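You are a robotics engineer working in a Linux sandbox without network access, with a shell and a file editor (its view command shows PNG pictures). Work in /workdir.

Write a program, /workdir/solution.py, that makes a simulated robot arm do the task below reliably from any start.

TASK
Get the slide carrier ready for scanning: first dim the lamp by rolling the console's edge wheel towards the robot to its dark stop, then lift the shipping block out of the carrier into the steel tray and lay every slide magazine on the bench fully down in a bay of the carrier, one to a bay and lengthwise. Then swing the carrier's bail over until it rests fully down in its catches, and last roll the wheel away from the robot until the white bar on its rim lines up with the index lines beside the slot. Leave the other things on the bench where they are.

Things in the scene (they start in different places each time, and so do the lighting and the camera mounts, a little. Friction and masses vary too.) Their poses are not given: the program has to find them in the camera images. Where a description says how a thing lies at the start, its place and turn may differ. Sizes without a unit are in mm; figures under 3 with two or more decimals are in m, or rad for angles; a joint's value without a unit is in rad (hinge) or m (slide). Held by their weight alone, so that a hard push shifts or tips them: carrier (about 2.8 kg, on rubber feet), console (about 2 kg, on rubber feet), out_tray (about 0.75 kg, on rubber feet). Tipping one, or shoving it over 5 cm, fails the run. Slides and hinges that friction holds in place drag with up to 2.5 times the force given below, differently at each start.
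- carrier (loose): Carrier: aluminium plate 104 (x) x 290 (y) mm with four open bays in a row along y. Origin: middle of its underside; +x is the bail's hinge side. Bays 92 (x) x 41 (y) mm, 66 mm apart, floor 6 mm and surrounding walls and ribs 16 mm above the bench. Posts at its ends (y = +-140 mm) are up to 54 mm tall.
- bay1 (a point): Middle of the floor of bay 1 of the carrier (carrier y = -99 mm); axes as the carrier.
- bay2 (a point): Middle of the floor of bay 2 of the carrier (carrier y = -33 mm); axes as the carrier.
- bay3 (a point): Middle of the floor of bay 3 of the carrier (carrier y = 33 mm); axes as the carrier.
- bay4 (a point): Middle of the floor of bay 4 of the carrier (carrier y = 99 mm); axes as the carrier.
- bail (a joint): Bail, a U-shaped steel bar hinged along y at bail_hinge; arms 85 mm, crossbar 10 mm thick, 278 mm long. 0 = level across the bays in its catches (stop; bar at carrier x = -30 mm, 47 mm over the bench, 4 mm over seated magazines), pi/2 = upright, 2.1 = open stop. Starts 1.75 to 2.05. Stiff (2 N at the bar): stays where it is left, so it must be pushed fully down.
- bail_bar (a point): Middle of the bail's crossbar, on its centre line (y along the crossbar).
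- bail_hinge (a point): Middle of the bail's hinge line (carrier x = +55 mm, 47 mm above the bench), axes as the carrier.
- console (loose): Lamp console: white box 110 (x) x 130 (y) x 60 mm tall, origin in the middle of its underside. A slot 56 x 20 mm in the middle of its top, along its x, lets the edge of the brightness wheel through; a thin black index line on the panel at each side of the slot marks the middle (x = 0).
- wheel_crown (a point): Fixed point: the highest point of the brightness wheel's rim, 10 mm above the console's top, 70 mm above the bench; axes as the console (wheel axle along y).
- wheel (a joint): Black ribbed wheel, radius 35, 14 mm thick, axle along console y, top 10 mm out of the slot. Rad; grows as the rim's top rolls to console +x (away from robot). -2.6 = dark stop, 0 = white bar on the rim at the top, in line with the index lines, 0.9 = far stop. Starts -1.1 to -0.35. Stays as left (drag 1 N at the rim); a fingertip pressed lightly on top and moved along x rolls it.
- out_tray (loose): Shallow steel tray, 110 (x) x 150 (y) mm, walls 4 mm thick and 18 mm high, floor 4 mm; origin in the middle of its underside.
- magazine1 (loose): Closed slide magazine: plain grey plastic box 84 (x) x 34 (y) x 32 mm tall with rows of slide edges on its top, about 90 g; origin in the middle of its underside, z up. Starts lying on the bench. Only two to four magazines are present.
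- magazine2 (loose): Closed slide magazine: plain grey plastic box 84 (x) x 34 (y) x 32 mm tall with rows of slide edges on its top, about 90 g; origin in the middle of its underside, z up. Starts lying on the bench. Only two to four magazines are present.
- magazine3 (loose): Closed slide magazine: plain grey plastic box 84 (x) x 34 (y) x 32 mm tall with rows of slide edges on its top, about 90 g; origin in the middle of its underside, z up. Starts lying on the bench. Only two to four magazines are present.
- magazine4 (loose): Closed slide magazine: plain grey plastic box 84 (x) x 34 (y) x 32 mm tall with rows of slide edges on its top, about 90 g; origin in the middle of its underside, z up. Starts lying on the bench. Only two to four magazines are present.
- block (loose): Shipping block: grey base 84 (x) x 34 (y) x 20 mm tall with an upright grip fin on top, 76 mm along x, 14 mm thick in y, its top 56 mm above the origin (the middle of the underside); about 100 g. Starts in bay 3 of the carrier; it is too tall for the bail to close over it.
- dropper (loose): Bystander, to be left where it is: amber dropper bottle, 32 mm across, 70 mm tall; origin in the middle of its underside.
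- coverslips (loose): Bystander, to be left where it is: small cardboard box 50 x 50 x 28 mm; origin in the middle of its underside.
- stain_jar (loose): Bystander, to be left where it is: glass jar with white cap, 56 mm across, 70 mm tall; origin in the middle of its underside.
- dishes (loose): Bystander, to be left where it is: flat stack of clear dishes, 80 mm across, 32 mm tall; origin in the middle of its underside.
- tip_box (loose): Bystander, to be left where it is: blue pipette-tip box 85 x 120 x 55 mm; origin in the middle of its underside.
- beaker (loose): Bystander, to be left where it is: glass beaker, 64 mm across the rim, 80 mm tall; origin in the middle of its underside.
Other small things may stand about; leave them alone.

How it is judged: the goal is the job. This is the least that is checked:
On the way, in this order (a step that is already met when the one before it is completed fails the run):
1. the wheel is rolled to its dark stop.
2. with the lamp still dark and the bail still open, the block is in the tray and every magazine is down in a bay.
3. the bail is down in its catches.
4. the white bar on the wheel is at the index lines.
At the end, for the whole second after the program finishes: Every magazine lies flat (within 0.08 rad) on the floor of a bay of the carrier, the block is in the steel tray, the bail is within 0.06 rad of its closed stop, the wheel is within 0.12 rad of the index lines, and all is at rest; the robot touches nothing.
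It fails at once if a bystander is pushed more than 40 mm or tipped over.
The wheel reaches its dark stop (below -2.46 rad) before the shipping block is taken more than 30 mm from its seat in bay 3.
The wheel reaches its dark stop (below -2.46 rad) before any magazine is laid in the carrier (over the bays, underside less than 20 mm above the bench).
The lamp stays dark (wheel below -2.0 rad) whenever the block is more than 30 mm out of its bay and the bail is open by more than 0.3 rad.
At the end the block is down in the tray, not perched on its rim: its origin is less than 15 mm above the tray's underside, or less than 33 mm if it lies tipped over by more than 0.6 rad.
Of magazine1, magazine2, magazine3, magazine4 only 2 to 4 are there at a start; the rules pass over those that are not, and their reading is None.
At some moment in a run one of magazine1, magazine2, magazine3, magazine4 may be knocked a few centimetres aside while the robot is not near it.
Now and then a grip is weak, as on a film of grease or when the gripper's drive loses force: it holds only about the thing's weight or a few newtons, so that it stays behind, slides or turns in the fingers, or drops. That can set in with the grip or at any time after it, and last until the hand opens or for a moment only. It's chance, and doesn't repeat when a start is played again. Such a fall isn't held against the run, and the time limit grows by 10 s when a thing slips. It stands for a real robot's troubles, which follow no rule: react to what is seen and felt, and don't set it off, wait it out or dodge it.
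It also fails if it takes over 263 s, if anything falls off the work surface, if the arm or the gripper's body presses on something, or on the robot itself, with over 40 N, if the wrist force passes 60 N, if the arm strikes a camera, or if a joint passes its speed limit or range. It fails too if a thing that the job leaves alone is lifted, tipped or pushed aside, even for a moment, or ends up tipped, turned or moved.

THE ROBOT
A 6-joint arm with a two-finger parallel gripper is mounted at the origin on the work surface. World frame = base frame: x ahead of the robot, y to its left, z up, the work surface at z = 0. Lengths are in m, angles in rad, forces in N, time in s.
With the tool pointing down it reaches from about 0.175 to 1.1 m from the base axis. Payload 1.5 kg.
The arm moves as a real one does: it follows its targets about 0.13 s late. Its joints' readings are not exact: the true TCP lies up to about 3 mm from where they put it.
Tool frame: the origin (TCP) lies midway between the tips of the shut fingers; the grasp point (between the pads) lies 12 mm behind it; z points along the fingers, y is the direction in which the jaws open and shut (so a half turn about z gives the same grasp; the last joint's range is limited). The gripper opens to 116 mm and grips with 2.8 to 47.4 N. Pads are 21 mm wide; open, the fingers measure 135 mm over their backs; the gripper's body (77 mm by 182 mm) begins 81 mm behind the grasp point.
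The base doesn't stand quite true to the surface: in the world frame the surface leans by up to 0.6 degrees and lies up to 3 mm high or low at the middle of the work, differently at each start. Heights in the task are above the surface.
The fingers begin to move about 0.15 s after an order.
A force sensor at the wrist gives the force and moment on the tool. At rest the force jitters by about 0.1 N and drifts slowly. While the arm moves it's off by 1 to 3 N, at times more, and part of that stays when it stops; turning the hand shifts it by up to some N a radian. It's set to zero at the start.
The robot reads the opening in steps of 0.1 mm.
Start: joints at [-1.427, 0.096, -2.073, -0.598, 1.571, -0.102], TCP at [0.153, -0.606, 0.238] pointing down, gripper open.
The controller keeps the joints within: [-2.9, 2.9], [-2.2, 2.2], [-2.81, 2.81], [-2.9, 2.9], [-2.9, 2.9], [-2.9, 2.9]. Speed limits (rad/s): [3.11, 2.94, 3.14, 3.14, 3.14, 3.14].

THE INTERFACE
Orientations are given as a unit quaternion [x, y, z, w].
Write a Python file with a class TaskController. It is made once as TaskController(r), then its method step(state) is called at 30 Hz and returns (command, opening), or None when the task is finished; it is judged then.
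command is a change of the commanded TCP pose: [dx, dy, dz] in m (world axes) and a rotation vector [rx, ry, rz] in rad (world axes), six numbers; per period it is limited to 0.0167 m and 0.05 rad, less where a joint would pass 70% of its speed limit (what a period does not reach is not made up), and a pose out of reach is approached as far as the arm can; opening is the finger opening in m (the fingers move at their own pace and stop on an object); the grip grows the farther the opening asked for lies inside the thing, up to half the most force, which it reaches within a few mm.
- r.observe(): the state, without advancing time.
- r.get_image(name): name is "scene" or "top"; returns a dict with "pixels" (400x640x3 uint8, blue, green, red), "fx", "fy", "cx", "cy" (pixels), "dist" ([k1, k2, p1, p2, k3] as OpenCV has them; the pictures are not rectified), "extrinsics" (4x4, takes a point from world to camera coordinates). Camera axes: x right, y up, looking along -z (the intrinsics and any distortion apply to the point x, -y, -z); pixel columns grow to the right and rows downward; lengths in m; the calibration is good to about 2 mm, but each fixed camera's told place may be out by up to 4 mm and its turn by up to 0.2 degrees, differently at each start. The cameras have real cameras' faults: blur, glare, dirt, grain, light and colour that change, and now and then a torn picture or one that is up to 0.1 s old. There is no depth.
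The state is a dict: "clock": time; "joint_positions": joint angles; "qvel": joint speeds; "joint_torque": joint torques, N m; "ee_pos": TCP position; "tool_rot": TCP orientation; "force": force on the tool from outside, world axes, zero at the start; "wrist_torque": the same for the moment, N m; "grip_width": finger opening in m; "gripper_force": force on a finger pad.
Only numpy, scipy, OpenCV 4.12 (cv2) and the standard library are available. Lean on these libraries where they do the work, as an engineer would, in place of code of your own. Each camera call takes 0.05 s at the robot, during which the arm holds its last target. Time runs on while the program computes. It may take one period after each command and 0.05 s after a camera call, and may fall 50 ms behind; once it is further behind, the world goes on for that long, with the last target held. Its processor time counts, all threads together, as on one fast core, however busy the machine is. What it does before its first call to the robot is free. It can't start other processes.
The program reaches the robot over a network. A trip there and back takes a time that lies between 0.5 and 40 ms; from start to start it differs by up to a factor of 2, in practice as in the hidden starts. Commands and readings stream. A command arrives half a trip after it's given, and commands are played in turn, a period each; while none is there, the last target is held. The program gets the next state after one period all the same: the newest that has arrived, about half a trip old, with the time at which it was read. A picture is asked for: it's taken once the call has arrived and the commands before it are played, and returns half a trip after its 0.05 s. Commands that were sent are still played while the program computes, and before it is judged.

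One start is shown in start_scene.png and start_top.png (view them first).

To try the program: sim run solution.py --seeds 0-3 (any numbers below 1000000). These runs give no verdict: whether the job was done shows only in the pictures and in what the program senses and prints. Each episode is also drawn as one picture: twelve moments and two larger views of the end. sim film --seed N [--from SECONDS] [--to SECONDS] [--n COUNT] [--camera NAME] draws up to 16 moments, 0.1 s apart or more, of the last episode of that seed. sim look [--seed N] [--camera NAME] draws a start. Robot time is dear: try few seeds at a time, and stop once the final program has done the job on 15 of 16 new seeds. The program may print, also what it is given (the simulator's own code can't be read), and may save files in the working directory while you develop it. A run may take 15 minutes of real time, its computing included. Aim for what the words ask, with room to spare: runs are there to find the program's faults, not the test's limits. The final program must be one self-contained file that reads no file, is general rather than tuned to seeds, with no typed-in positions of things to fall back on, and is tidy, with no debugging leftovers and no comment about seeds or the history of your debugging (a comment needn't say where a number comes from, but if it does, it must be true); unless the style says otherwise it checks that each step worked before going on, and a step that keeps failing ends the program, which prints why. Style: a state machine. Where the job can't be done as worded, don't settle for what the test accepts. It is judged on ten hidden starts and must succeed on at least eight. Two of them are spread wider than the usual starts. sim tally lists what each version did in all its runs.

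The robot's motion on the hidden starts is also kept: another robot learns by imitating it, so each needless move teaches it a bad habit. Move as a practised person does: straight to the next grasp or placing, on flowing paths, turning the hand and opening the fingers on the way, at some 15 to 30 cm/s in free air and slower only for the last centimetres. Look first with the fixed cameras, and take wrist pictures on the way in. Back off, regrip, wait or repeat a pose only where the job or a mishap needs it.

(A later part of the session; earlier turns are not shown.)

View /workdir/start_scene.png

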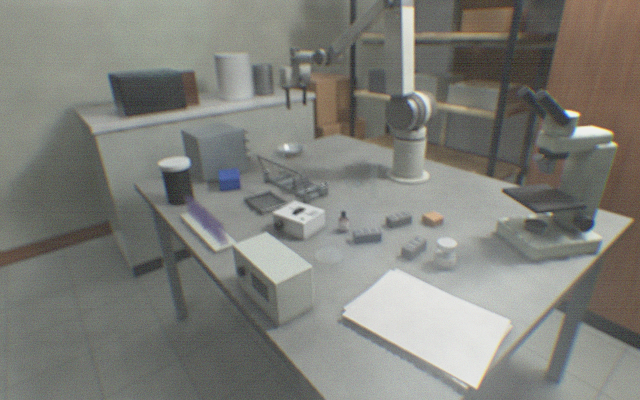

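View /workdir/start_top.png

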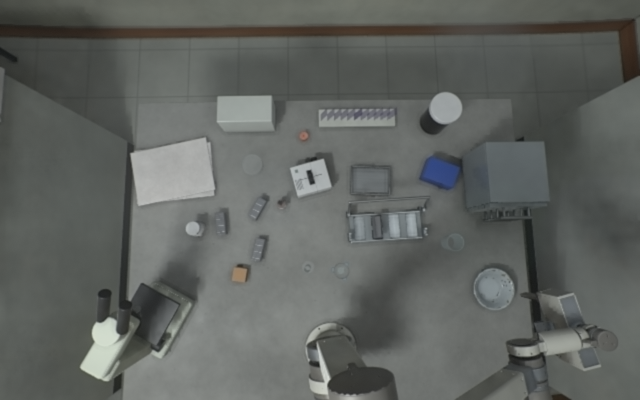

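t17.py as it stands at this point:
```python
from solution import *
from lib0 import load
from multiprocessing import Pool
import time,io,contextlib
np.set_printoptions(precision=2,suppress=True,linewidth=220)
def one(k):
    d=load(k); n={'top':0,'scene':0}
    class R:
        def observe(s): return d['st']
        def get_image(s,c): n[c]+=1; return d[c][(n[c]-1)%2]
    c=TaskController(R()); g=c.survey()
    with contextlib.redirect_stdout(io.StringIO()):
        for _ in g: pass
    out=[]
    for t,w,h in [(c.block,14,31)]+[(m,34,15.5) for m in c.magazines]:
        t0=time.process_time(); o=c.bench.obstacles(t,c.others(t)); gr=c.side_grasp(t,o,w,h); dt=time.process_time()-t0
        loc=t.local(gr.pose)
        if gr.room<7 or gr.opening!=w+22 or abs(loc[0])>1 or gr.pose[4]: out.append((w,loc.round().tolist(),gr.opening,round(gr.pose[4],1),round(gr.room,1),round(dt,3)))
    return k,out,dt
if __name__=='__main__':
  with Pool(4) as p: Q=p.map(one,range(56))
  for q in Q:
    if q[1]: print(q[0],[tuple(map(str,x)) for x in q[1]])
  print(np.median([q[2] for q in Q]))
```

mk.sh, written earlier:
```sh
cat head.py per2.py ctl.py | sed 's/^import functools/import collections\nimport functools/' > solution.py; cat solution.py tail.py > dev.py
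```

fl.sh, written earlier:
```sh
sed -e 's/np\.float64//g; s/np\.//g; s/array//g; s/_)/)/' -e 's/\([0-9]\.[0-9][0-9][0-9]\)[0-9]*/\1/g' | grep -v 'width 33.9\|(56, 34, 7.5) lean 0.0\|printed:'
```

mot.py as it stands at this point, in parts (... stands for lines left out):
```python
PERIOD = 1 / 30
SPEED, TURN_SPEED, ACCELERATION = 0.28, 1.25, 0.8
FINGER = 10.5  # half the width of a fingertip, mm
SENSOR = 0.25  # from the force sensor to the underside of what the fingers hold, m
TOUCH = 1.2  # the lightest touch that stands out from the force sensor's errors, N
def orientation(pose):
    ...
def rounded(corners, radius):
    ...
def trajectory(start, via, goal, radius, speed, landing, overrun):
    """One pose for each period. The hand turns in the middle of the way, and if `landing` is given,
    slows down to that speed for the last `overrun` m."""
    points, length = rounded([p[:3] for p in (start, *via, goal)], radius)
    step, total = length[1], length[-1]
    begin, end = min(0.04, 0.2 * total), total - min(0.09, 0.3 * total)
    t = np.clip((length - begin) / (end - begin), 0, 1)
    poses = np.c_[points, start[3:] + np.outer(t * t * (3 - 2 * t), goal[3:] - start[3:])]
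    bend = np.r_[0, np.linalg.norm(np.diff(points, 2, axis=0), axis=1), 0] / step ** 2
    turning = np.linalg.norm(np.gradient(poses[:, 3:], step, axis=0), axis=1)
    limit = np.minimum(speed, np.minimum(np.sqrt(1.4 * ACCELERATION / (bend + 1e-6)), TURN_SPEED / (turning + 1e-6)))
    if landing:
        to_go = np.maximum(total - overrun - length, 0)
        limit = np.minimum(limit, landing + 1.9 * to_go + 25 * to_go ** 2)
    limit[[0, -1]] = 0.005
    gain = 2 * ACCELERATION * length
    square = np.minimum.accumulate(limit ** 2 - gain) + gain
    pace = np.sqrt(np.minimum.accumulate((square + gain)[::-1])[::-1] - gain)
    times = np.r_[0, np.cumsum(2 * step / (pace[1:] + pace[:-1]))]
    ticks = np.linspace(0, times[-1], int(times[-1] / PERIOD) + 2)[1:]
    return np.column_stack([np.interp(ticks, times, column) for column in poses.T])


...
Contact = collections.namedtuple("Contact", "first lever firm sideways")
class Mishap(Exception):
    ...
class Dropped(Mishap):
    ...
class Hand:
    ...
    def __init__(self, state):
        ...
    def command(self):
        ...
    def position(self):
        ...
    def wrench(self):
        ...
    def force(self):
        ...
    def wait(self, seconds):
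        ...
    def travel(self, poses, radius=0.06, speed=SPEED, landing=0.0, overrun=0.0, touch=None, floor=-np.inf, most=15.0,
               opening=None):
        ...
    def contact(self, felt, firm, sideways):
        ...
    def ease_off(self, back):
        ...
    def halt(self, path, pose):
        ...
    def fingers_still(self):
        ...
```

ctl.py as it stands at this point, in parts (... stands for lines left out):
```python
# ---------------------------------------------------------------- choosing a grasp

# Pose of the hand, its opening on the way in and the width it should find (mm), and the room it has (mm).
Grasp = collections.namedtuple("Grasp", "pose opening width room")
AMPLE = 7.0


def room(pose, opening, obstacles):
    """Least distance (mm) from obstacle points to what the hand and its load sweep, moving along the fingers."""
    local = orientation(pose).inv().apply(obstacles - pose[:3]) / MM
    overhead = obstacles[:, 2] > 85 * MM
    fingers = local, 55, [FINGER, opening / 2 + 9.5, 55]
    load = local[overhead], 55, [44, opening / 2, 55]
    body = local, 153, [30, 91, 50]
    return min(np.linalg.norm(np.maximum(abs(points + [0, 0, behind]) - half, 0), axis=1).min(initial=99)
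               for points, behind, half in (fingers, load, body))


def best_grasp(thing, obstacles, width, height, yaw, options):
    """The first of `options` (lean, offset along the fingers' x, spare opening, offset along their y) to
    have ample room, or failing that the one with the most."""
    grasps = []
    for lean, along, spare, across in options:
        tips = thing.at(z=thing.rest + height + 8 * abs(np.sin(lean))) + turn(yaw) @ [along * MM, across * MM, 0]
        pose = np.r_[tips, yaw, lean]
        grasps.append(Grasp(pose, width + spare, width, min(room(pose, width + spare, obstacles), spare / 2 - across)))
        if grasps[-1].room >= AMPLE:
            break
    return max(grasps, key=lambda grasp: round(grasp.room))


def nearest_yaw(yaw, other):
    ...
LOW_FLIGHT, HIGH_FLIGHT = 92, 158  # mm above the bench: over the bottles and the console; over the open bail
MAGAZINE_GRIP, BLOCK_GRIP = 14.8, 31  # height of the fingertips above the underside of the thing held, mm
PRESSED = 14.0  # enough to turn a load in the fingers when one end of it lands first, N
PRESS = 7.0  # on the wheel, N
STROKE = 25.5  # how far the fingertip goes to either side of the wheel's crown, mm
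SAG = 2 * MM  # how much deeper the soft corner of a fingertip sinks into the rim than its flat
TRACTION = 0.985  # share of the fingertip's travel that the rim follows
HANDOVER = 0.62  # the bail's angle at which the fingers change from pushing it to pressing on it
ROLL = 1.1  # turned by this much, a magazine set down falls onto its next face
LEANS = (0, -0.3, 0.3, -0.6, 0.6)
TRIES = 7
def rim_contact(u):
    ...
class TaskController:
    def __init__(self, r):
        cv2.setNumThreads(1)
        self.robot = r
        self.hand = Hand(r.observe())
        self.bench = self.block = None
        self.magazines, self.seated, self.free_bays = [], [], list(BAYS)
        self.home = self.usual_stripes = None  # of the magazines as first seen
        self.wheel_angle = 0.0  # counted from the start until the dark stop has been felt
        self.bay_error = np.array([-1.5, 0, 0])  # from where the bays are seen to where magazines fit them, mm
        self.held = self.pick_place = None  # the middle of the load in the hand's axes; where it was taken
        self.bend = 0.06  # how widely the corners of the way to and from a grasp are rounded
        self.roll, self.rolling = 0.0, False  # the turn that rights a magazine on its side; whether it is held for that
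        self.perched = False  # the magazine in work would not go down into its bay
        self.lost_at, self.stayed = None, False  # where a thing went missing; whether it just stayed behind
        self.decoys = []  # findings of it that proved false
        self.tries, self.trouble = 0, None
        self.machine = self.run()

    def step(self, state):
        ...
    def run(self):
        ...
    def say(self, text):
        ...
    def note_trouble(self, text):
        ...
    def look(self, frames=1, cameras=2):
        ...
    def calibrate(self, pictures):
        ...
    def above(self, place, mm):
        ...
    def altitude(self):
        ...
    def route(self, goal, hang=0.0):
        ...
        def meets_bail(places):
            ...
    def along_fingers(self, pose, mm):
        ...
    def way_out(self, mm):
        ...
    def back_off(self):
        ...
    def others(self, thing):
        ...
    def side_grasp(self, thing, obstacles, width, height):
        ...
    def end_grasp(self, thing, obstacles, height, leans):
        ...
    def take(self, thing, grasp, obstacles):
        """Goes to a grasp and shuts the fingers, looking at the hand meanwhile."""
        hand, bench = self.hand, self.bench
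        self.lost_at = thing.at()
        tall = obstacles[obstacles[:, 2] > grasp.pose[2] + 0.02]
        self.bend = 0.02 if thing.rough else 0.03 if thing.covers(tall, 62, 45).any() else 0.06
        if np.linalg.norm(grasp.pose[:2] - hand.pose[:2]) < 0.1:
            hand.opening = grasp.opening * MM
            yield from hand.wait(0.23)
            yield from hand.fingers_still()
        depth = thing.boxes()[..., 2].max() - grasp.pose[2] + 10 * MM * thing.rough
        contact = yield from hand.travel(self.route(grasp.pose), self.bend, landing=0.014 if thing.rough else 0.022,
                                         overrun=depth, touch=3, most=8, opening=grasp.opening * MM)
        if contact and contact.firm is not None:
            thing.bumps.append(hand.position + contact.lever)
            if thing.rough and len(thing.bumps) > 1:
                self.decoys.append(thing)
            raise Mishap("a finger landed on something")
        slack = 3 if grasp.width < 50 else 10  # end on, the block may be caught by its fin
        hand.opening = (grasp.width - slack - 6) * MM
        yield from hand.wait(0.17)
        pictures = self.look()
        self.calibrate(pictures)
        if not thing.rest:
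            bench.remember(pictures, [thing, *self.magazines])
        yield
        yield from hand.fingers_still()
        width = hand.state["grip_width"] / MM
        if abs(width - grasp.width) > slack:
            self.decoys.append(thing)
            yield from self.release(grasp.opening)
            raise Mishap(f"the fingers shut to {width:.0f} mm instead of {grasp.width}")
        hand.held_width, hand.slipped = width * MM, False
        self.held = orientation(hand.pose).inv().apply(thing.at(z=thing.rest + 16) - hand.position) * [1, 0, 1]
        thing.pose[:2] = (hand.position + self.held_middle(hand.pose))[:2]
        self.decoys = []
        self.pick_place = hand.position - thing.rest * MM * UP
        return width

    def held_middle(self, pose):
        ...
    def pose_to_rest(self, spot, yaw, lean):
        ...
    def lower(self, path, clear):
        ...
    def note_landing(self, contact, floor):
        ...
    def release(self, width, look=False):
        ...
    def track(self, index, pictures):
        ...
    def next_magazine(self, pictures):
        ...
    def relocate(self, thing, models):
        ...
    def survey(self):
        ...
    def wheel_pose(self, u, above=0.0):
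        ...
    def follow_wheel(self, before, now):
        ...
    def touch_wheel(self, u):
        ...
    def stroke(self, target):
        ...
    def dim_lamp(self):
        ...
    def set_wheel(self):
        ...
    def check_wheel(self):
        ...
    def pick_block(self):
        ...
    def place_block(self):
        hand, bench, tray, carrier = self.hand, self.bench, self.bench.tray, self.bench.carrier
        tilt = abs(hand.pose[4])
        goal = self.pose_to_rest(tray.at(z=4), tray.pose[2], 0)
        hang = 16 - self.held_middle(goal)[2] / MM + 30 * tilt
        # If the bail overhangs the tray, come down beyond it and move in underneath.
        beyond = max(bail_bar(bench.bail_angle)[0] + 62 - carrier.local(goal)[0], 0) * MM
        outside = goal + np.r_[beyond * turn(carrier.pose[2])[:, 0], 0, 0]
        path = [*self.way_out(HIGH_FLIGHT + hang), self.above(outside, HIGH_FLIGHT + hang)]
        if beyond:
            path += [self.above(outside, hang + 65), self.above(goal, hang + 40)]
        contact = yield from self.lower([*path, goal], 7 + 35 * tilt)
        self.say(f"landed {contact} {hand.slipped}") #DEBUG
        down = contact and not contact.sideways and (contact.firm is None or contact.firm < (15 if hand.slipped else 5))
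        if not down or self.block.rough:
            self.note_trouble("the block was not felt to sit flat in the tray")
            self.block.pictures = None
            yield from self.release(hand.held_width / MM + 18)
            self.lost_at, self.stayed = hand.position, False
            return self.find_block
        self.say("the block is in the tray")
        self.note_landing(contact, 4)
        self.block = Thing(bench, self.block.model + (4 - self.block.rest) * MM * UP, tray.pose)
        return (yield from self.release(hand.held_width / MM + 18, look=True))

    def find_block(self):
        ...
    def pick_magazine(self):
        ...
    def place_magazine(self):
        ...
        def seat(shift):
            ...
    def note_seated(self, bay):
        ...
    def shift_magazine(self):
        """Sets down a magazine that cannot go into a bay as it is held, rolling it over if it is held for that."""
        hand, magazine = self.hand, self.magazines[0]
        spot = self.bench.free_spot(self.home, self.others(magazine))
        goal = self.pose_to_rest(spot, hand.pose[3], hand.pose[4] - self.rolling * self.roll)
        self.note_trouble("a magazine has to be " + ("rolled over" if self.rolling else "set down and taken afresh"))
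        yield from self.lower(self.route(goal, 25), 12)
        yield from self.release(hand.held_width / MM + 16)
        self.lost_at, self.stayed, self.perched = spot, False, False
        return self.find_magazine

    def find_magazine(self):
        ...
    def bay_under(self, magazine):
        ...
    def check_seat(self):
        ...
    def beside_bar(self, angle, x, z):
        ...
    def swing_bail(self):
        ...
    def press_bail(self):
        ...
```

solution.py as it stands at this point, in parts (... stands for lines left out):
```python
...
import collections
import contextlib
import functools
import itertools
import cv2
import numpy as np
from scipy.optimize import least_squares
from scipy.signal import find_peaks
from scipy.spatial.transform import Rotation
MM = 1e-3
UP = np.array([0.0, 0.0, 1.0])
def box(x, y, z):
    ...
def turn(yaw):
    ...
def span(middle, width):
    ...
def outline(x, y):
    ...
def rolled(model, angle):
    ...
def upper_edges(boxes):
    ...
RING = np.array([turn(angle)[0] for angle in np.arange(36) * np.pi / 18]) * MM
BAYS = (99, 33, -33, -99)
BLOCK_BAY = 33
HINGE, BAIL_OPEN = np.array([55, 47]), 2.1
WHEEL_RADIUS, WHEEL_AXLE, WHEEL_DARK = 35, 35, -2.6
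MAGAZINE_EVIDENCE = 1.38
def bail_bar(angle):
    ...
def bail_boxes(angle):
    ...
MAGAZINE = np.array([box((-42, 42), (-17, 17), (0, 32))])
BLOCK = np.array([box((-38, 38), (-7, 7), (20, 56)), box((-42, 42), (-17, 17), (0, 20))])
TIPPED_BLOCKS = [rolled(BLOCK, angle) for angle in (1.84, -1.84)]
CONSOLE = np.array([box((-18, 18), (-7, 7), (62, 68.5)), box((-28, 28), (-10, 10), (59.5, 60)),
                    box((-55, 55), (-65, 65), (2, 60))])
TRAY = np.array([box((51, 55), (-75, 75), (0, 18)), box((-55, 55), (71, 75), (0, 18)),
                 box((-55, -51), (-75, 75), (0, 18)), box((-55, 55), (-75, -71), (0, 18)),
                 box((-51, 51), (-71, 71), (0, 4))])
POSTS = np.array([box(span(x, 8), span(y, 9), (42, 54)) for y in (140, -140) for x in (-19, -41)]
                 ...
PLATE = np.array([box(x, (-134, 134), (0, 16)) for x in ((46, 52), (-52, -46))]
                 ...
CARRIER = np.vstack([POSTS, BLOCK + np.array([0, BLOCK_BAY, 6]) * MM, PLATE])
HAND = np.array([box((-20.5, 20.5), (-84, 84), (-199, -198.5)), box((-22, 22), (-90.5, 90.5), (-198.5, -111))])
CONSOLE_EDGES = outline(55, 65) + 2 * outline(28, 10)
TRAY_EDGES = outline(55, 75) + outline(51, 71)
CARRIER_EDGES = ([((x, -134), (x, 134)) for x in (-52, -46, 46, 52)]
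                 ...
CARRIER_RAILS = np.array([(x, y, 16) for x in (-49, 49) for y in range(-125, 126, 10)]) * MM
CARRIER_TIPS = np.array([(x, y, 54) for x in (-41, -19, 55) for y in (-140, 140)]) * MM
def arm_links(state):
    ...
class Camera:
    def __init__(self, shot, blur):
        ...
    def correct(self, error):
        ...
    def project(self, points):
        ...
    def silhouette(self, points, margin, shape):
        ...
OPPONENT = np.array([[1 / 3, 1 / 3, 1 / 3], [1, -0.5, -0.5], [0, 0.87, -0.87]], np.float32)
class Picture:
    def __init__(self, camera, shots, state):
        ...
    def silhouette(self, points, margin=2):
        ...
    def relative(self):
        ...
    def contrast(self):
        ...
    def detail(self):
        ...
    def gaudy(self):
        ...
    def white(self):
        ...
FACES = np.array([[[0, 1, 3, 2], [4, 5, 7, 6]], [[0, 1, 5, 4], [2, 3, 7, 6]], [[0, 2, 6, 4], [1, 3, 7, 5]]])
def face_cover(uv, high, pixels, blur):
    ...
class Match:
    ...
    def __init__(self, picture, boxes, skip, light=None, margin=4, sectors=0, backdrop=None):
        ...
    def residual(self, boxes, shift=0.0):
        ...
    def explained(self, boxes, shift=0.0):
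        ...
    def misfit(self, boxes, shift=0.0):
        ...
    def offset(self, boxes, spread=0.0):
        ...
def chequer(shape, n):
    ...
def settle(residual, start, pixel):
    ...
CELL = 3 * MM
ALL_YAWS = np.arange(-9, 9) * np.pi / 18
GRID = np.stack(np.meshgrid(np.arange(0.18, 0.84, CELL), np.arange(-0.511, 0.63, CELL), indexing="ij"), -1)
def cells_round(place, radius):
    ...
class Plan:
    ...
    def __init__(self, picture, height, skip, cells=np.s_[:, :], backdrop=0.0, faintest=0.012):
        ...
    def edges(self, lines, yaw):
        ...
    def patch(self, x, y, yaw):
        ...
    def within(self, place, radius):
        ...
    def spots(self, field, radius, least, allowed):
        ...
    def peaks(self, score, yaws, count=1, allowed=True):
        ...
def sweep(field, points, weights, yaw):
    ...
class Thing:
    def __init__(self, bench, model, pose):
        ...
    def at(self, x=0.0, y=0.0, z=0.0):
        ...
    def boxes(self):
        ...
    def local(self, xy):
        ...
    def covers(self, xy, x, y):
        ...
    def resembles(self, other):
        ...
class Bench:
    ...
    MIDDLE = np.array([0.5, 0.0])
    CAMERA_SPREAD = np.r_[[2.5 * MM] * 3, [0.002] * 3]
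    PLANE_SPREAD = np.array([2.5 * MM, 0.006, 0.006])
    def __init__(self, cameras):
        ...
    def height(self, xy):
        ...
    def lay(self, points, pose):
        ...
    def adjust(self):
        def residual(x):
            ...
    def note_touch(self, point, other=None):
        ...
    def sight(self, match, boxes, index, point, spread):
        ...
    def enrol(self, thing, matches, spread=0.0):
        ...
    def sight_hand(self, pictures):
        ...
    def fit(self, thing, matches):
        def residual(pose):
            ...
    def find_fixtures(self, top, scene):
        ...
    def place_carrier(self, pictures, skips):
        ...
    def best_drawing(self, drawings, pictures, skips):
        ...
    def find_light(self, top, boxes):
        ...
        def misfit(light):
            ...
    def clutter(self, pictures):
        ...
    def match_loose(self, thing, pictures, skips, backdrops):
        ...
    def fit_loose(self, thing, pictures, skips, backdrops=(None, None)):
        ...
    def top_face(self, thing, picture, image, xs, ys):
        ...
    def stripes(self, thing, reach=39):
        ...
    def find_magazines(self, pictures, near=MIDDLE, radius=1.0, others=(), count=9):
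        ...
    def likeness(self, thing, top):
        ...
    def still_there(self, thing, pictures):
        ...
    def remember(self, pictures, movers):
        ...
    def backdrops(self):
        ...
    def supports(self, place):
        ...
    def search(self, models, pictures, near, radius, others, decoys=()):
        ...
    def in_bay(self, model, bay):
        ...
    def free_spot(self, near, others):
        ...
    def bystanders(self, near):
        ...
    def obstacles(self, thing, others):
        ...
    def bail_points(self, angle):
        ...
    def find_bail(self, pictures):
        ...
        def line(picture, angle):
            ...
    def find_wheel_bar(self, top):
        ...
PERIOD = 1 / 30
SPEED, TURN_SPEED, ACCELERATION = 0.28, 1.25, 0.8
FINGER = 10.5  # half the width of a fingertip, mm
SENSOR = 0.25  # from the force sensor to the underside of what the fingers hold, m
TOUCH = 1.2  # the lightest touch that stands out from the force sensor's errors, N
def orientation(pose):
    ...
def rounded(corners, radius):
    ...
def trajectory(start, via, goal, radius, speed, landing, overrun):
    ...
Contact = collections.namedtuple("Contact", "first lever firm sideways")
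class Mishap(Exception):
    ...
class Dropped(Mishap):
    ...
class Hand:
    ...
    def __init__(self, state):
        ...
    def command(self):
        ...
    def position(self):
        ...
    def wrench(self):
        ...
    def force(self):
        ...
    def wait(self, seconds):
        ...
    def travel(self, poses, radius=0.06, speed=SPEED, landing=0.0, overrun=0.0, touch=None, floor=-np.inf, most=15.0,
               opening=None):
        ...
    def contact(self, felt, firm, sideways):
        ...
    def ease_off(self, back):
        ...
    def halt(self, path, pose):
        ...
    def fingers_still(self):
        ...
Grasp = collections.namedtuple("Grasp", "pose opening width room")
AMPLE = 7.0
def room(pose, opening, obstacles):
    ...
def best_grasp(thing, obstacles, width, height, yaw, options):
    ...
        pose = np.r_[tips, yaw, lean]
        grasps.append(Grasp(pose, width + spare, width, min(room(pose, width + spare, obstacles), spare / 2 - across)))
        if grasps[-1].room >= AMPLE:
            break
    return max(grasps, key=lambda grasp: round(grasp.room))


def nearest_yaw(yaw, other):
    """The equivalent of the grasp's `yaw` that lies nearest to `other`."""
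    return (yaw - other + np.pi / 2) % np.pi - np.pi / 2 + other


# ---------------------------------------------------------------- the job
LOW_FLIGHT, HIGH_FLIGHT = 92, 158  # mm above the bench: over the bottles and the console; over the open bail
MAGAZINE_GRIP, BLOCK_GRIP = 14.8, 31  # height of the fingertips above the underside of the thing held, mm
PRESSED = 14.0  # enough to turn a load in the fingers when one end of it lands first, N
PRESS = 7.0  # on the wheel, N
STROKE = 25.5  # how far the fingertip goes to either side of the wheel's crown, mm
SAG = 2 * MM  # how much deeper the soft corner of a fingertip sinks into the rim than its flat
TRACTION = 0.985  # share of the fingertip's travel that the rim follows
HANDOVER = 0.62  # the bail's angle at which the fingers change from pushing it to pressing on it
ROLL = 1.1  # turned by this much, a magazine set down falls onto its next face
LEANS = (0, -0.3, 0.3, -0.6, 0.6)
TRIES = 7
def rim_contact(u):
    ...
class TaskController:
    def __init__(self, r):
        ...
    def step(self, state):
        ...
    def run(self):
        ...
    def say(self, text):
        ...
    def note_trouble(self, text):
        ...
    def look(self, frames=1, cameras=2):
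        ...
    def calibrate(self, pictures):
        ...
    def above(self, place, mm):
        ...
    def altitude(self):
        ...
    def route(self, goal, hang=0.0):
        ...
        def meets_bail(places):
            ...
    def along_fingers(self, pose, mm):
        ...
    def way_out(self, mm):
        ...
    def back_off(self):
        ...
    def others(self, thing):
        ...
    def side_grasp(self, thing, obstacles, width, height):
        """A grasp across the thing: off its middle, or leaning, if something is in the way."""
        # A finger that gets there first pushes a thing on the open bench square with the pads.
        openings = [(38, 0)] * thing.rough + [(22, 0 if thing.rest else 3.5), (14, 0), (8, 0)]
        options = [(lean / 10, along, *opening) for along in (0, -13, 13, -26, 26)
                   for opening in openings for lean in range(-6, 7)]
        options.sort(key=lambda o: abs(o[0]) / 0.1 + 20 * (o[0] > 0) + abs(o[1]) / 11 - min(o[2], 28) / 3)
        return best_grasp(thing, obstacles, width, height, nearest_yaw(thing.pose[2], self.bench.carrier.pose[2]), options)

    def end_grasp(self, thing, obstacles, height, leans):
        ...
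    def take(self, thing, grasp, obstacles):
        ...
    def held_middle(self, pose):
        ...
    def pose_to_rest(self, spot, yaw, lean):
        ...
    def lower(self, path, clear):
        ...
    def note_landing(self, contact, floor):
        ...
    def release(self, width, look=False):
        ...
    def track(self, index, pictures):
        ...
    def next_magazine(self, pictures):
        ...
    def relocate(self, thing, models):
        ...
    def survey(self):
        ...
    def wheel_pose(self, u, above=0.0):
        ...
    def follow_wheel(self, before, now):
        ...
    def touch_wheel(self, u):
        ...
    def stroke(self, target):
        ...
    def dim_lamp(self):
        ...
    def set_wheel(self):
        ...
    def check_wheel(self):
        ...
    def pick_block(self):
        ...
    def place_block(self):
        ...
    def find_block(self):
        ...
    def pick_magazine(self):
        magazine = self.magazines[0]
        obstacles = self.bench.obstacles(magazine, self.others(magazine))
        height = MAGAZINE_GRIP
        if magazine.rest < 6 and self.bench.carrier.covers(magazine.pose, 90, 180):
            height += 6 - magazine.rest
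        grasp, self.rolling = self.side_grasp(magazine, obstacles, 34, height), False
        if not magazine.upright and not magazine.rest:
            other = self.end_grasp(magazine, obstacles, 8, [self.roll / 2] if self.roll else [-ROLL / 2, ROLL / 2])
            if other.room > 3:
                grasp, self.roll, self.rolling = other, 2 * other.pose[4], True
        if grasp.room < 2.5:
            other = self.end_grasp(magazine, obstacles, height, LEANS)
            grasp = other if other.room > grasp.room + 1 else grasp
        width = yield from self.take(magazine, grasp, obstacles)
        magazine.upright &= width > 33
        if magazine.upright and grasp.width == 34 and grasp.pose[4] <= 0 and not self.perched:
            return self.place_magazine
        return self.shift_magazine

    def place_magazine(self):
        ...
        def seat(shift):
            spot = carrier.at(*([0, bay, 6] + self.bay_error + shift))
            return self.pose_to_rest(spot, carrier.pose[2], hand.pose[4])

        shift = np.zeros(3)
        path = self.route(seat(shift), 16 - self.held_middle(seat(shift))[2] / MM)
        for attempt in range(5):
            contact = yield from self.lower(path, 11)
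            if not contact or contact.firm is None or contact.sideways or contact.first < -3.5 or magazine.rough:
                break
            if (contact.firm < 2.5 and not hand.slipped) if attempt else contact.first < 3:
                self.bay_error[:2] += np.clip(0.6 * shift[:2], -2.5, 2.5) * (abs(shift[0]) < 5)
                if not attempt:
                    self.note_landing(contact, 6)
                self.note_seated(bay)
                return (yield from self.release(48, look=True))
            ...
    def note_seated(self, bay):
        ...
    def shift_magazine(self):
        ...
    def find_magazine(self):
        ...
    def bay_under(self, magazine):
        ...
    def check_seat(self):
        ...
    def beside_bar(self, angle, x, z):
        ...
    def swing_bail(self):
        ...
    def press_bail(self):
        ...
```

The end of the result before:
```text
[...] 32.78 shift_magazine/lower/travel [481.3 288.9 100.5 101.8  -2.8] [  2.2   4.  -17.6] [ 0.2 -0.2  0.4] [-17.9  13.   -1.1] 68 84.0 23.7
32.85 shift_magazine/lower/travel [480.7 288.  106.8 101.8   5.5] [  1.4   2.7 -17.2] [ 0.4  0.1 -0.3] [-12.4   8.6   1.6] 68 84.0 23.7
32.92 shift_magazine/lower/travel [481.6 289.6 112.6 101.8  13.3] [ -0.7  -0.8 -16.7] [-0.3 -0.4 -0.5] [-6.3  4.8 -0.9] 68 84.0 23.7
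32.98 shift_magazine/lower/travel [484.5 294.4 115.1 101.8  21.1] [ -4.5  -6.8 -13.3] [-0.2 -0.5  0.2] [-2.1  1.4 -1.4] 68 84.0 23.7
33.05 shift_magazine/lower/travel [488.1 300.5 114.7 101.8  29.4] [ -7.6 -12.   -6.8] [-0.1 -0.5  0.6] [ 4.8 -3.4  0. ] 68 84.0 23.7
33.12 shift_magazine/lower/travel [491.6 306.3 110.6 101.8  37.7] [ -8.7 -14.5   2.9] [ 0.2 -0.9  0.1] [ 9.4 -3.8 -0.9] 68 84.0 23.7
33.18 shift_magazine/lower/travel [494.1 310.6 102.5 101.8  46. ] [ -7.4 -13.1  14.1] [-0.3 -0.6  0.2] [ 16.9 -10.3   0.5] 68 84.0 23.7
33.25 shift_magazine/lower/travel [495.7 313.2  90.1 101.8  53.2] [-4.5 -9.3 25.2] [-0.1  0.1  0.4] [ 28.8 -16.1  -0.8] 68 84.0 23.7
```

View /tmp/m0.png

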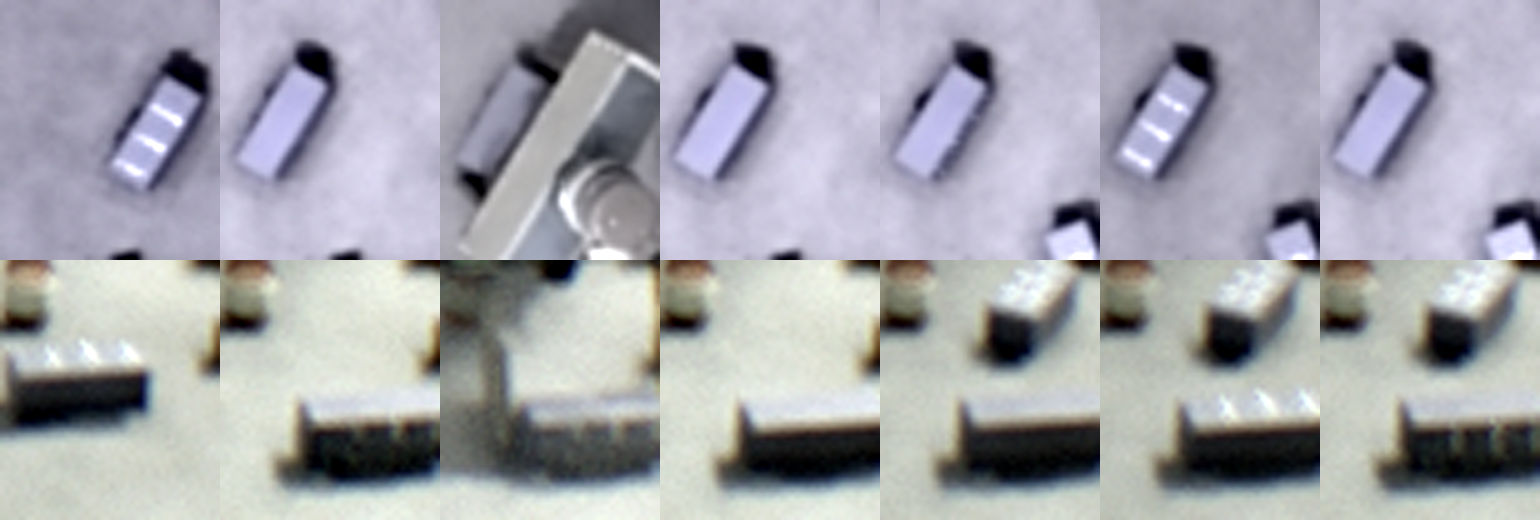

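```bash
cd /workdir && export OMP_NUM_THREADS=1 OPENBLAS_NUM_THREADS=1; cat > qv.py <<'E'
import pickle,sys,numpy as np
np.set_printoptions(precision=2,suppress=True,linewidth=220)
for f in sys.argv[1:]:
    L=pickle.load(open(f,'rb'))['log']; q=np.abs([l['qvel'] for l in L])/[3.11,2.94,3.14,3.14,3.14,3.14]; i,j=np.unravel_index(q.argmax(),q.shape)
    if q.max()>.4: print(f,'%.2f'%q.max(),'joint',j+1,'%.1f'%L[i]['clock'],L[i]['tag'],L[i]['cp'],(L[i-3]['cp']-L[i-4]['cp'])*30)
E
python3 qv.py logs/r223[679]*.pkl logs/r224*.pkl logs/r225*.pkl
```

```text
logs/r223702_10560.pkl 0.52 joint 6 19.4 pick_magazine/take/travel [ 0.53 -0.07  0.09 -0.54  0.  ] [-0.08  0.27 -0.   -1.22  0.  ]
logs/r223917_19470.pkl 0.46 joint 6 27.1 pick_magazine/take/travel [ 0.5   0.07  0.16 -0.63  0.  ] [ 0.01  0.28  0.   -0.9   0.  ]
logs/r223921_19471.pkl 0.48 joint 6 23.5 place_magazine/place_magazine/lower/travel [ 0.44 -0.14  0.17 -0.1   0.  ] [-0.19 -0.2  -0.    0.98  0.  ]
logs/r224608_8746.pkl 0.50 joint 6 63.1 pick_magazine/take/travel [ 0.48  0.28  0.09 -0.31  0.  ] [-0.    0.22 -0.05 -1.21  0.  ]
logs/r225034_22052.pkl 0.44 joint 4 35.9 swing_bail/travel [ 0.4  -0.16  0.13  0.06 -0.05] [0.   0.   0.27 0.   0.23]
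logs/r225232_28595.pkl 0.67 joint 4 23.4 shift_magazine/lower/travel [ 0.47  0.23  0.11  1.02 -0.12] [-0.02 -0.01  0.13  0.    1.24]
```

```bash
cd /workdir && python3 - <<'E'
def rep(a,b,n=1):
    global s
    assert s.count(a)>=1,a
    s=s.replace(a,b) if n==0 else s.replace(a,b,n)
s=open('mot.py').read()
rep("np.gradient(poses[:, 3:], step, axis=0), axis=1)","np.gradient(poses[:, 3:], step, axis=0) * [1, 2], axis=1)  # leaning takes several joints")
open('mot.py','w').write(s)
s=open('ctl.py').read()
rep('''def room(pose''','''def knuckle_height(pose):
    """Height (mm) of the joint before the wrist, which dips when the hand leans towards the base."""
    back = -orientation(pose).apply(UP)
    wrist = pose[:3] + 0.241 * back
    inward = -back[:2] @ wrist[:2] / np.linalg.norm(wrist[:2])
    return (wrist[2] - 0.1685 * np.sin(np.arctan2(inward, back[2]))) / MM


def room(pose''')
rep("""        grasps.append(Grasp(pose, width + spare, width, min(room(pose, width + spare, obstacles), spare / 2 - across)))
""","""        least = min(room(pose, width + spare, obstacles), spare / 2 - across, knuckle_height(pose) - KNUCKLE)
        grasps.append(Grasp(pose, width + spare, width, least))
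""")
rep("AMPLE = 7.0\n","AMPLE = 7.0\nKNUCKLE = 185  # at this height the arm passes over laboratory glassware, which the cameras hardly show, mm\n")
rep("""        self.decoys = []
        self.pick_place""","""        self.decoys, thing.pictures = [], None
        self.pick_place""")
rep("""            self.block.pictures = None
""","")
rep("""        goal = self.pose_to_rest(spot, hand.pose[3], hand.pose[4] - self.rolling * self.roll)
""","""        # It is laid pointing at the base, so that a hand that holds its ends leans neither towards the base nor away.
        yaw = nearest_yaw(np.arctan2(spot[1], spot[0]) + np.pi / 2 * (hand.held_width > 0.05), hand.pose[3])
        goal = self.pose_to_rest(spot, yaw, hand.pose[4] - self.rolling * self.roll)
""")
open('ctl.py','w').write(s)
E
sh mk.sh; export OMP_NUM_THREADS=1; python3 t17.py;  cp dev.py f1.py; cat >> f1.py <<'E'
_D=TaskController
class TaskController(_D):
    def pick_magazine(self):
        if not getattr(self,'did',0):
            self.did=1; self.magazines[0].upright=False
        return (yield from super().pick_magazine())
E
sim run f1.py --seeds 137-137 | sh fl.sh; sim run dev.py --seeds 50-50 | sh fl.sh
```

```text
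2 [('34', '[0.0, 3.0]', '56', '-0.1', '7.5', '0.005')]
8 [('34', '[-13.0, 3.0]', '56', '0.0', '7.5', '0.005')]
11 [('34', '[-26.0, 3.0]', '56', '0.0', '7.5', '0.006')]
15 [('34', '[-13.0, 4.0]', '56', '0.0', '7.3', '0.005')]
23 [('34', '[-0.0, 3.0]', '56', '-0.2', '7.5', '0.005')]
35 [('34', '[13.0, 4.0]', '56', '0.0', '6.6', '0.005')]
48 [('34', '[-13.0, 4.0]', '56', '0.0', '7.5', '0.005')]
49 [('34', '[-26.0, 3.0]', '56', '-0.1', '7.5', '0.006')]
50 [('34', '[-26.0, 3.0]', '56', '-0.3', '7.5', '0.009')]
0.004326877000000451
seed 137: ran (102.53 s, 1.78 s of it while the program computed)
  peaks (forces smoothed over 0.04 s; joint_speed as a share of its limit): {'wrist_N': 25.88, 'joint_speed': 0.5}
       0.2 s  found 2 magazines; the bail stands at 1.87 rad
       9.6 s  the wheel met its dark stop after 2.31 rad
      17.7 s  landed Contact(first=(0.078), lever=([ 0.062, -0.014  ,  0.        ]), firm=(0.078), sideways=False) False
      17.7 s  the block is in the tray
      18.1 s  grasp [0. 0.] (102, 84, (8.791)) lean 0.55
      22.7 s  width 84.0
      22.7 s  a magazine has to be rolled over
      29.6 s  magazine found [149. 588.] 0.0 -0.03 of 0.37
      29.6 s  grasp [0. 0.] (102, 84, 9.0) lean 0.55
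      33.8 s  width 84.0
      33.8 s  a magazine has to be rolled over
      40.3 s  magazine found [153. 583.] 0.0 0.01 of 0.37
      40.3 s  grasp [0. 0.] (102, 84, 9.0) lean 0.55
      44.5 s  width 84.0
      44.5 s  a magazine has to be rolled over
      51.0 s  magazine found [116. 551.] 0.0 -0.02 of 0.37
      51.0 s  grasp [0. 0.] (102, 84, 9.0) lean 0.55
      55.1 s  width 84.0
      55.1 s  a magazine has to be rolled over
      61.7 s  magazine found [153. 583.] 0.0 0.35 of 0.37
      66.5 s  place_magazine: it slipped out of the fingers
      68.3 s  magazine found [151. 586.] 0.0 0.34 of 0.37
      76.8 s  landed Contact(first=(0.929), lever=([-0.000,  0.007 ,  0.        ]), firm=(0.929), sideways=False) False
      76.8 s  a magazine is down in bay 4
      87.4 s  landed Contact(first=(0.188), lever=([-0.010, -0.015,  0.        ]), firm=(0.048), sideways=False) False
      87.4 s  a magazine is down in bay 3
      93.2 s  bail -0.4
      93.2 s  the bail is down in its catches
     101.0 s  wheel reckoned at -0.037, seen at -0.012
     101.0 s  the white bar is -0.01 rad from the index lines
     101.0 s  the carrier is ready for scanning
    logs/r225557_2660.pkl
seed 137 drawn, picture: /workdir/pics/film_106_137.png
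1 run
seed 50: ran (52.63 s, 1.22 s of it while the program computed)
  peaks (forces smoothed over 0.04 s; joint_speed as a share of its limit): {'wrist_N': 24.09, 'joint_speed': 0.44}
       0.2 s  found 2 magazines; the bail stands at 1.97 rad
      10.2 s  the wheel met its dark stop after 2.44 rad
      18.7 s  landed Contact(first=(-3.131), lever=([ 0.006, -0.008,  0.        ]), firm=(-3.123), sideways=False) False
      18.7 s  the block is in the tray
      19.1 s  grasp [-26.   4.] (56, 34, 7.5) lean -0.3
      23.6 s  width 34.1
      28.3 s  landed Contact(first=(-1.443), lever=([-0.007 ,  0.014,  0.        ]), firm=(-1.443), sideways=False) False
      28.3 s  a magazine is down in bay 1
      37.4 s  landed Contact(first=(0.376), lever=([-0.001,  0.013,  0.        ]), firm=(0.376), sideways=False) False
      37.4 s  a magazine is down in bay 4
      43.1 s  bail +0.2
      43.1 s  the bail is down in its catches
      51.2 s  wheel reckoned at -0.034, seen at -0.027
      51.2 s  the white bar is -0.03 rad from the index lines
      51.2 s  the carrier is ready for scanning
    logs/r225597_5580.pkl
seed 50 drawn, picture: /workdir/pics/film_107_50.png
1 run
```

```bash
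cd /workdir && python3 - <<'E'
def rep(a,b,n=1):
    global s
    assert s.count(a)>=1,a
    s=s.replace(a,b) if n==0 else s.replace(a,b,n)
s=open('ctl.py').read()
rep("""        # It is laid pointing at the base, so that a hand that holds its ends leans neither towards the base nor away.
        yaw = nearest_yaw(np.arctan2(spot[1], spot[0]) + np.pi / 2 * (hand.held_width > 0.05), hand.pose[3])
        goal = self.pose_to_rest(spot, yaw, hand.pose[4] - self.rolling * self.roll)
""","""        yaw, lean = hand.pose[3], hand.pose[4] - self.rolling * self.roll
        if lean < 0 or hand.held_width > 0.05:  # turned so that the hand does not lean towards the base
            yaw = nearest_yaw(np.arctan2(spot[1], spot[0]) + np.pi / 2, yaw)
        goal = self.pose_to_rest(spot, yaw, lean)
""")
rep("20 * (o[0] > 0)","20 * (not fits_bay(o[0]))")
rep("grasp.pose[4] <= 0 and not self.perched","fits_bay(grasp.pose[4]) and not self.perched")
rep('''def nearest_yaw(''','''def fits_bay(lean):
    """Whether a hand that leans so can set a magazine into a bay, clear of the bail and with its knuckle high enough."""
    return -0.31 < lean <= 0


def nearest_yaw(''')
rep("""            if (contact.firm < 2.5 and not hand.slipped) if attempt else contact.first < 3:
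                self.bay_error[:2] += np.clip(0.6 * shift[:2], -2.5, 2.5) * (abs(shift[0]) < 5)
                if not attempt:
                    self.note_landing(contact, 6)
                self.note_seated(bay)
""","""            at_once = not attempt and contact.first < 3
            if at_once or attempt and contact.firm < 2.5 and not hand.slipped:
                if at_once:
                    self.note_landing(contact, 6)
                elif abs(shift[0]) < 5:  # a larger error is the magazine's own
                    self.bay_error[:2] += 0.55 * shift[:2]
                self.note_seated(bay)
""")
open('ctl.py','w').write(s)
E
sh mk.sh; grep -n -i 'seed\|debug' solution.py; python3 - <<'E'
import ast,re
s=open('/workdir/solution.py').read(); t=ast.parse(s)
names=[n.name for n in ast.walk(t) if isinstance(n,(ast.FunctionDef,ast.ClassDef))]+[x.id for n in t.body if isinstance(n,ast.Assign) for tg in n.targets for x in ast.walk(tg) if isinstance(x,ast.Name)]
print([n for n in names if len(re.findall(r'\b'+n+r'\b',s))<2])
for f in [n for n in ast.walk(t) if isinstance(n,ast.FunctionDef)]:
    st={x.id for x in ast.walk(f) if isinstance(x,ast.Name) and isinstance(x.ctx,ast.Store)}|{a.arg for a in f.args.args}; ld={x.id for x in ast.walk(f) if isinstance(x,ast.Name) and isinstance(x.ctx,ast.Load)}
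    if st-ld-{'_','self'}: print(f.name,st-ld)
attrs=set(re.findall(r'self\.(\w+)',s)); print([a for a in attrs if len(re.findall(r'\.'+a+r'\b',s))<2 and 'def '+a not in s and a.upper()!=a])
E
sed -n 1,22p solution.py; sed -n '/choosing a grasp/,/^class TaskController/p' solution.py; wc -l solution.py; awk 'length>128' solution.py
```

```text
['TaskController']
[]
"""Gets the slide carrier ready for scanning.

Things are found in the two fixed cameras by a coarse search for their outlines and a fine fit of box
models. The cameras are calibrated as the job goes on, against each other, the hand and what it touches.
A state machine does the job; each state is a generator that yields once per control period and returns
the next state.
"""
import collections
import contextlib
import functools
import itertools

import cv2
import numpy as np
from scipy.optimize import least_squares
from scipy.signal import find_peaks
from scipy.spatial.transform import Rotation

MM = 1e-3
UP = np.array([0.0, 0.0, 1.0])


# ---------------------------------------------------------------- choosing a grasp

# Pose of the hand, its opening on the way in and the width it should find (mm), and the room it has (mm).
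Grasp = collections.namedtuple("Grasp", "pose opening width room")
AMPLE = 7.0
KNUCKLE = 185  # at this height the arm passes over laboratory glassware, which the cameras hardly show, mm


def knuckle_height(pose):
    """Height (mm) of the joint before the wrist, which dips when the hand leans towards the base."""
    back = -orientation(pose).apply(UP)
    wrist = pose[:3] + 0.241 * back
    inward = -back[:2] @ wrist[:2] / np.linalg.norm(wrist[:2])
    return (wrist[2] - 0.1685 * np.sin(np.arctan2(inward, back[2]))) / MM


def room(pose, opening, obstacles):
    """Least distance (mm) from obstacle points to what the hand and its load sweep, moving along the fingers."""
    local = orientation(pose).inv().apply(obstacles - pose[:3]) / MM
    overhead = obstacles[:, 2] > 85 * MM
    fingers = local, 55, [FINGER, opening / 2 + 9.5, 55]
    load = local[overhead], 55, [44, opening / 2, 55]
    body = local, 153, [30, 91, 50]
    return min(np.linalg.norm(np.maximum(abs(points + [0, 0, behind]) - half, 0), axis=1).min(initial=99)
               for points, behind, half in (fingers, load, body))


def best_grasp(thing, obstacles, width, height, yaw, options):
    """The first of `options` (lean, offset along the fingers' x, spare opening, offset along their y) to
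    have ample room, or failing that the one with the most."""
    grasps = []
    for lean, along, spare, across in options:
        tips = thing.at(z=thing.rest + height + 8 * abs(np.sin(lean))) + turn(yaw) @ [along * MM, across * MM, 0]
        pose = np.r_[tips, yaw, lean]
        least = min(room(pose, width + spare, obstacles), spare / 2 - across, knuckle_height(pose) - KNUCKLE)
        grasps.append(Grasp(pose, width + spare, width, least))
        if grasps[-1].room >= AMPLE:
            break
    return max(grasps, key=lambda grasp: round(grasp.room))


def fits_bay(lean):
    """Whether a hand that leans so can set a magazine into a bay, clear of the bail and with its knuckle high enough."""
    return -0.31 < lean <= 0


def nearest_yaw(yaw, other):
    """The equivalent of the grasp's `yaw` that lies nearest to `other`."""
    return (yaw - other + np.pi / 2) % np.pi - np.pi / 2 + other


# ---------------------------------------------------------------- the job

LOW_FLIGHT, HIGH_FLIGHT = 92, 158  # mm above the bench: over the bottles and the console; over the open bail
MAGAZINE_GRIP, BLOCK_GRIP = 14.8, 31  # height of the fingertips above the underside of the thing held, mm
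PRESSED = 14.0  # enough to turn a load in the fingers when one end of it lands first, N
PRESS = 7.0  # on the wheel, N
STROKE = 25.5  # how far the fingertip goes to either side of the wheel's crown, mm
SAG = 2 * MM  # how much deeper the soft corner of a fingertip sinks into the rim than its flat
TRACTION = 0.985  # share of the fingertip's travel that the rim follows
HANDOVER = 0.62  # the bail's angle at which the fingers change from pushing it to pressing on it
ROLL = 1.1  # turned by this much, a magazine set down falls onto its next face
LEANS = (0, -0.3, 0.3, -0.6, 0.6)
TRIES = 7


def rim_contact(u):
    """With the fingertip u mm from the crown: the rim's angle under it, and how far it has rolled the wheel."""
    flat = np.clip(u, -FINGER, FINGER)
    angle = np.arcsin(np.clip((u - flat) / WHEEL_RADIUS, -0.9, 0.9))
    return angle, angle + flat / WHEEL_RADIUS


class TaskController:
1586 solution.py
```

```bash
cd /workdir && md5sum solution.py && sim run solution.py --seeds 1000-1007 | tee final_a.txt | grep -v 'printed:\|drawn'; ls pics | tail -9
```

```text
c1e2ad6deb75f6acd4283d58a12e2208  solution.py
seed 1000: ran (49.5 s, 0.95 s of it while the program computed)
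  peaks (forces smoothed over 0.04 s; joint_speed as a share of its limit): {'wrist_N': 23.12, 'joint_speed': 0.26}
       0.2 s  found 2 magazines; the bail stands at 1.83 rad
      10.0 s  the wheel met its dark stop after 2.19 rad
      17.3 s  the block is in the tray
      25.3 s  a magazine is down in bay 4
      34.9 s  a magazine is down in bay 3
      40.4 s  the bail is down in its catches
      48.1 s  the white bar is +0.06 rad from the index lines
      48.1 s  the carrier is ready for scanning
seed 1001: ran (76.49 s, 1.13 s of it while the program computed)
  peaks (forces smoothed over 0.04 s; joint_speed as a share of its limit): {'wrist_N': 24.13, 'joint_speed': 0.36}
       0.2 s  found 4 magazines; the bail stands at 1.81 rad
       9.4 s  the wheel met its dark stop after 1.83 rad
      16.9 s  the block is in the tray
      26.4 s  a magazine is down in bay 4
      35.1 s  a magazine is down in bay 3
      46.3 s  a magazine is down in bay 2
      57.2 s  a magazine is down in bay 1
      62.3 s  press_bail: the bail stopped 4 mm short of its catches
      64.0 s  the bail is down in its catches
      71.8 s  check_wheel: the white bar is +0.08 rad off
      75.1 s  the white bar is +0.00 rad from the index lines
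      75.1 s  the carrier is ready for scanning
seed 1002: ran (59.44 s, 1.02 s of it while the program computed)
  peaks (forces smoothed over 0.04 s; joint_speed as a share of its limit): {'wrist_N': 19.59, 'joint_speed': 0.53}
       0.2 s  found 3 magazines; the bail stands at 1.99 rad
       9.6 s  the wheel met its dark stop after 2.42 rad
      17.1 s  the block is in the tray
      26.9 s  a magazine is down in bay 4
      35.2 s  a magazine is down in bay 3
      44.8 s  a magazine is down in bay 2
      50.5 s  the bail is down in its catches
      58.0 s  the white bar is -0.04 rad from the index lines
      58.0 s  the carrier is ready for scanning
seed 1003: ran (66.26 s, 1.57 s of it while the program computed)
  peaks (forces smoothed over 0.04 s; joint_speed as a share of its limit): {'wrist_N': 24.08, 'joint_speed': 0.35}
       0.2 s  found 3 magazines; the bail stands at 1.89 rad
       9.9 s  the wheel met its dark stop after 2.19 rad
      17.4 s  the block is in the tray
      27.1 s  a magazine is down in bay 4
      27.1 s  a magazine has moved by 40 mm
      35.2 s  a magazine is down in bay 3
      40.8 s  place_magazine: it slipped out of the fingers
      51.4 s  a magazine is down in bay 2
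      57.2 s  the bail is down in its catches
      64.9 s  the white bar is +0.02 rad from the index lines
      64.9 s  the carrier is ready for scanning
seed 1004: ran (67.83 s, 1.32 s of it while the program computed)
  peaks (forces smoothed over 0.04 s; joint_speed as a share of its limit): {'wrist_N': 26.47, 'joint_speed': 0.48}
       0.2 s  found 3 magazines; the bail stands at 1.81 rad
       9.7 s  the wheel met its dark stop after 2.01 rad
      17.2 s  the block is in the tray
      24.3 s  a magazine is down in bay 4
      24.4 s  a magazine has moved by 42 mm
      28.8 s  a magazine has to be set down and taken afresh
      41.9 s  a magazine is down in bay 3
      52.8 s  a magazine is down in bay 2
      58.6 s  the bail is down in its catches
      66.4 s  the white bar is -0.05 rad from the index lines
      66.4 s  the carrier is ready for scanning
seed 1005: ran (50.9 s, 1.15 s of it while the program computed)
  peaks (forces smoothed over 0.04 s; joint_speed as a share of its limit): {'wrist_N': 25.62, 'joint_speed': 0.31}
       0.2 s  found 2 magazines; the bail stands at 1.99 rad
       9.6 s  the wheel met its dark stop after 1.86 rad
      17.5 s  the block is in the tray
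      27.2 s  a magazine is down in bay 4
      35.8 s  a magazine is down in bay 3
      41.6 s  the bail is down in its catches
      49.5 s  the white bar is +0.02 rad from the index lines
      49.5 s  the carrier is ready for scanning
seed 1006: ran (58.91 s, 1.36 s of it while the program computed)
  peaks (forces smoothed over 0.04 s; joint_speed as a share of its limit): {'wrist_N': 24.56, 'joint_speed': 0.27}
       0.2 s  found 3 magazines; the bail stands at 2.05 rad
       9.8 s  the wheel met its dark stop after 1.86 rad
      17.2 s  the block is in the tray
      25.3 s  a magazine is down in bay 4
      34.4 s  a magazine is down in bay 3
      34.5 s  a magazine has moved by 58 mm
      44.4 s  a magazine is down in bay 2
      50.1 s  the bail is down in its catches
      57.5 s  the white bar is -0.03 rad from the index lines
      57.5 s  the carrier is ready for scanning
seed 1007: ran (65.92 s, 1.09 s of it while the program computed)
  peaks (forces smoothed over 0.04 s; joint_speed as a share of its limit): {'wrist_N': 24.34, 'joint_speed': 0.39}
       0.2 s  found 4 magazines; the bail stands at 1.79 rad
       9.3 s  the wheel met its dark stop after 2.26 rad
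      16.4 s  the block is in the tray
      25.2 s  a magazine is down in bay 4
      32.8 s  a magazine is down in bay 3
      41.7 s  a magazine is down in bay 2
      51.7 s  a magazine is down in bay 1
      57.2 s  the bail is down in its catches
      64.5 s  the white bar is -0.03 rad from the index lines
      64.5 s  the carrier is ready for scanning
8 run
film_97_126.png
film_97_127.png
film_97_128.png
look_1.png
look_2.png
part_0_3.png
part_1_130.png
part_2_136.png
part_3_137.png
```

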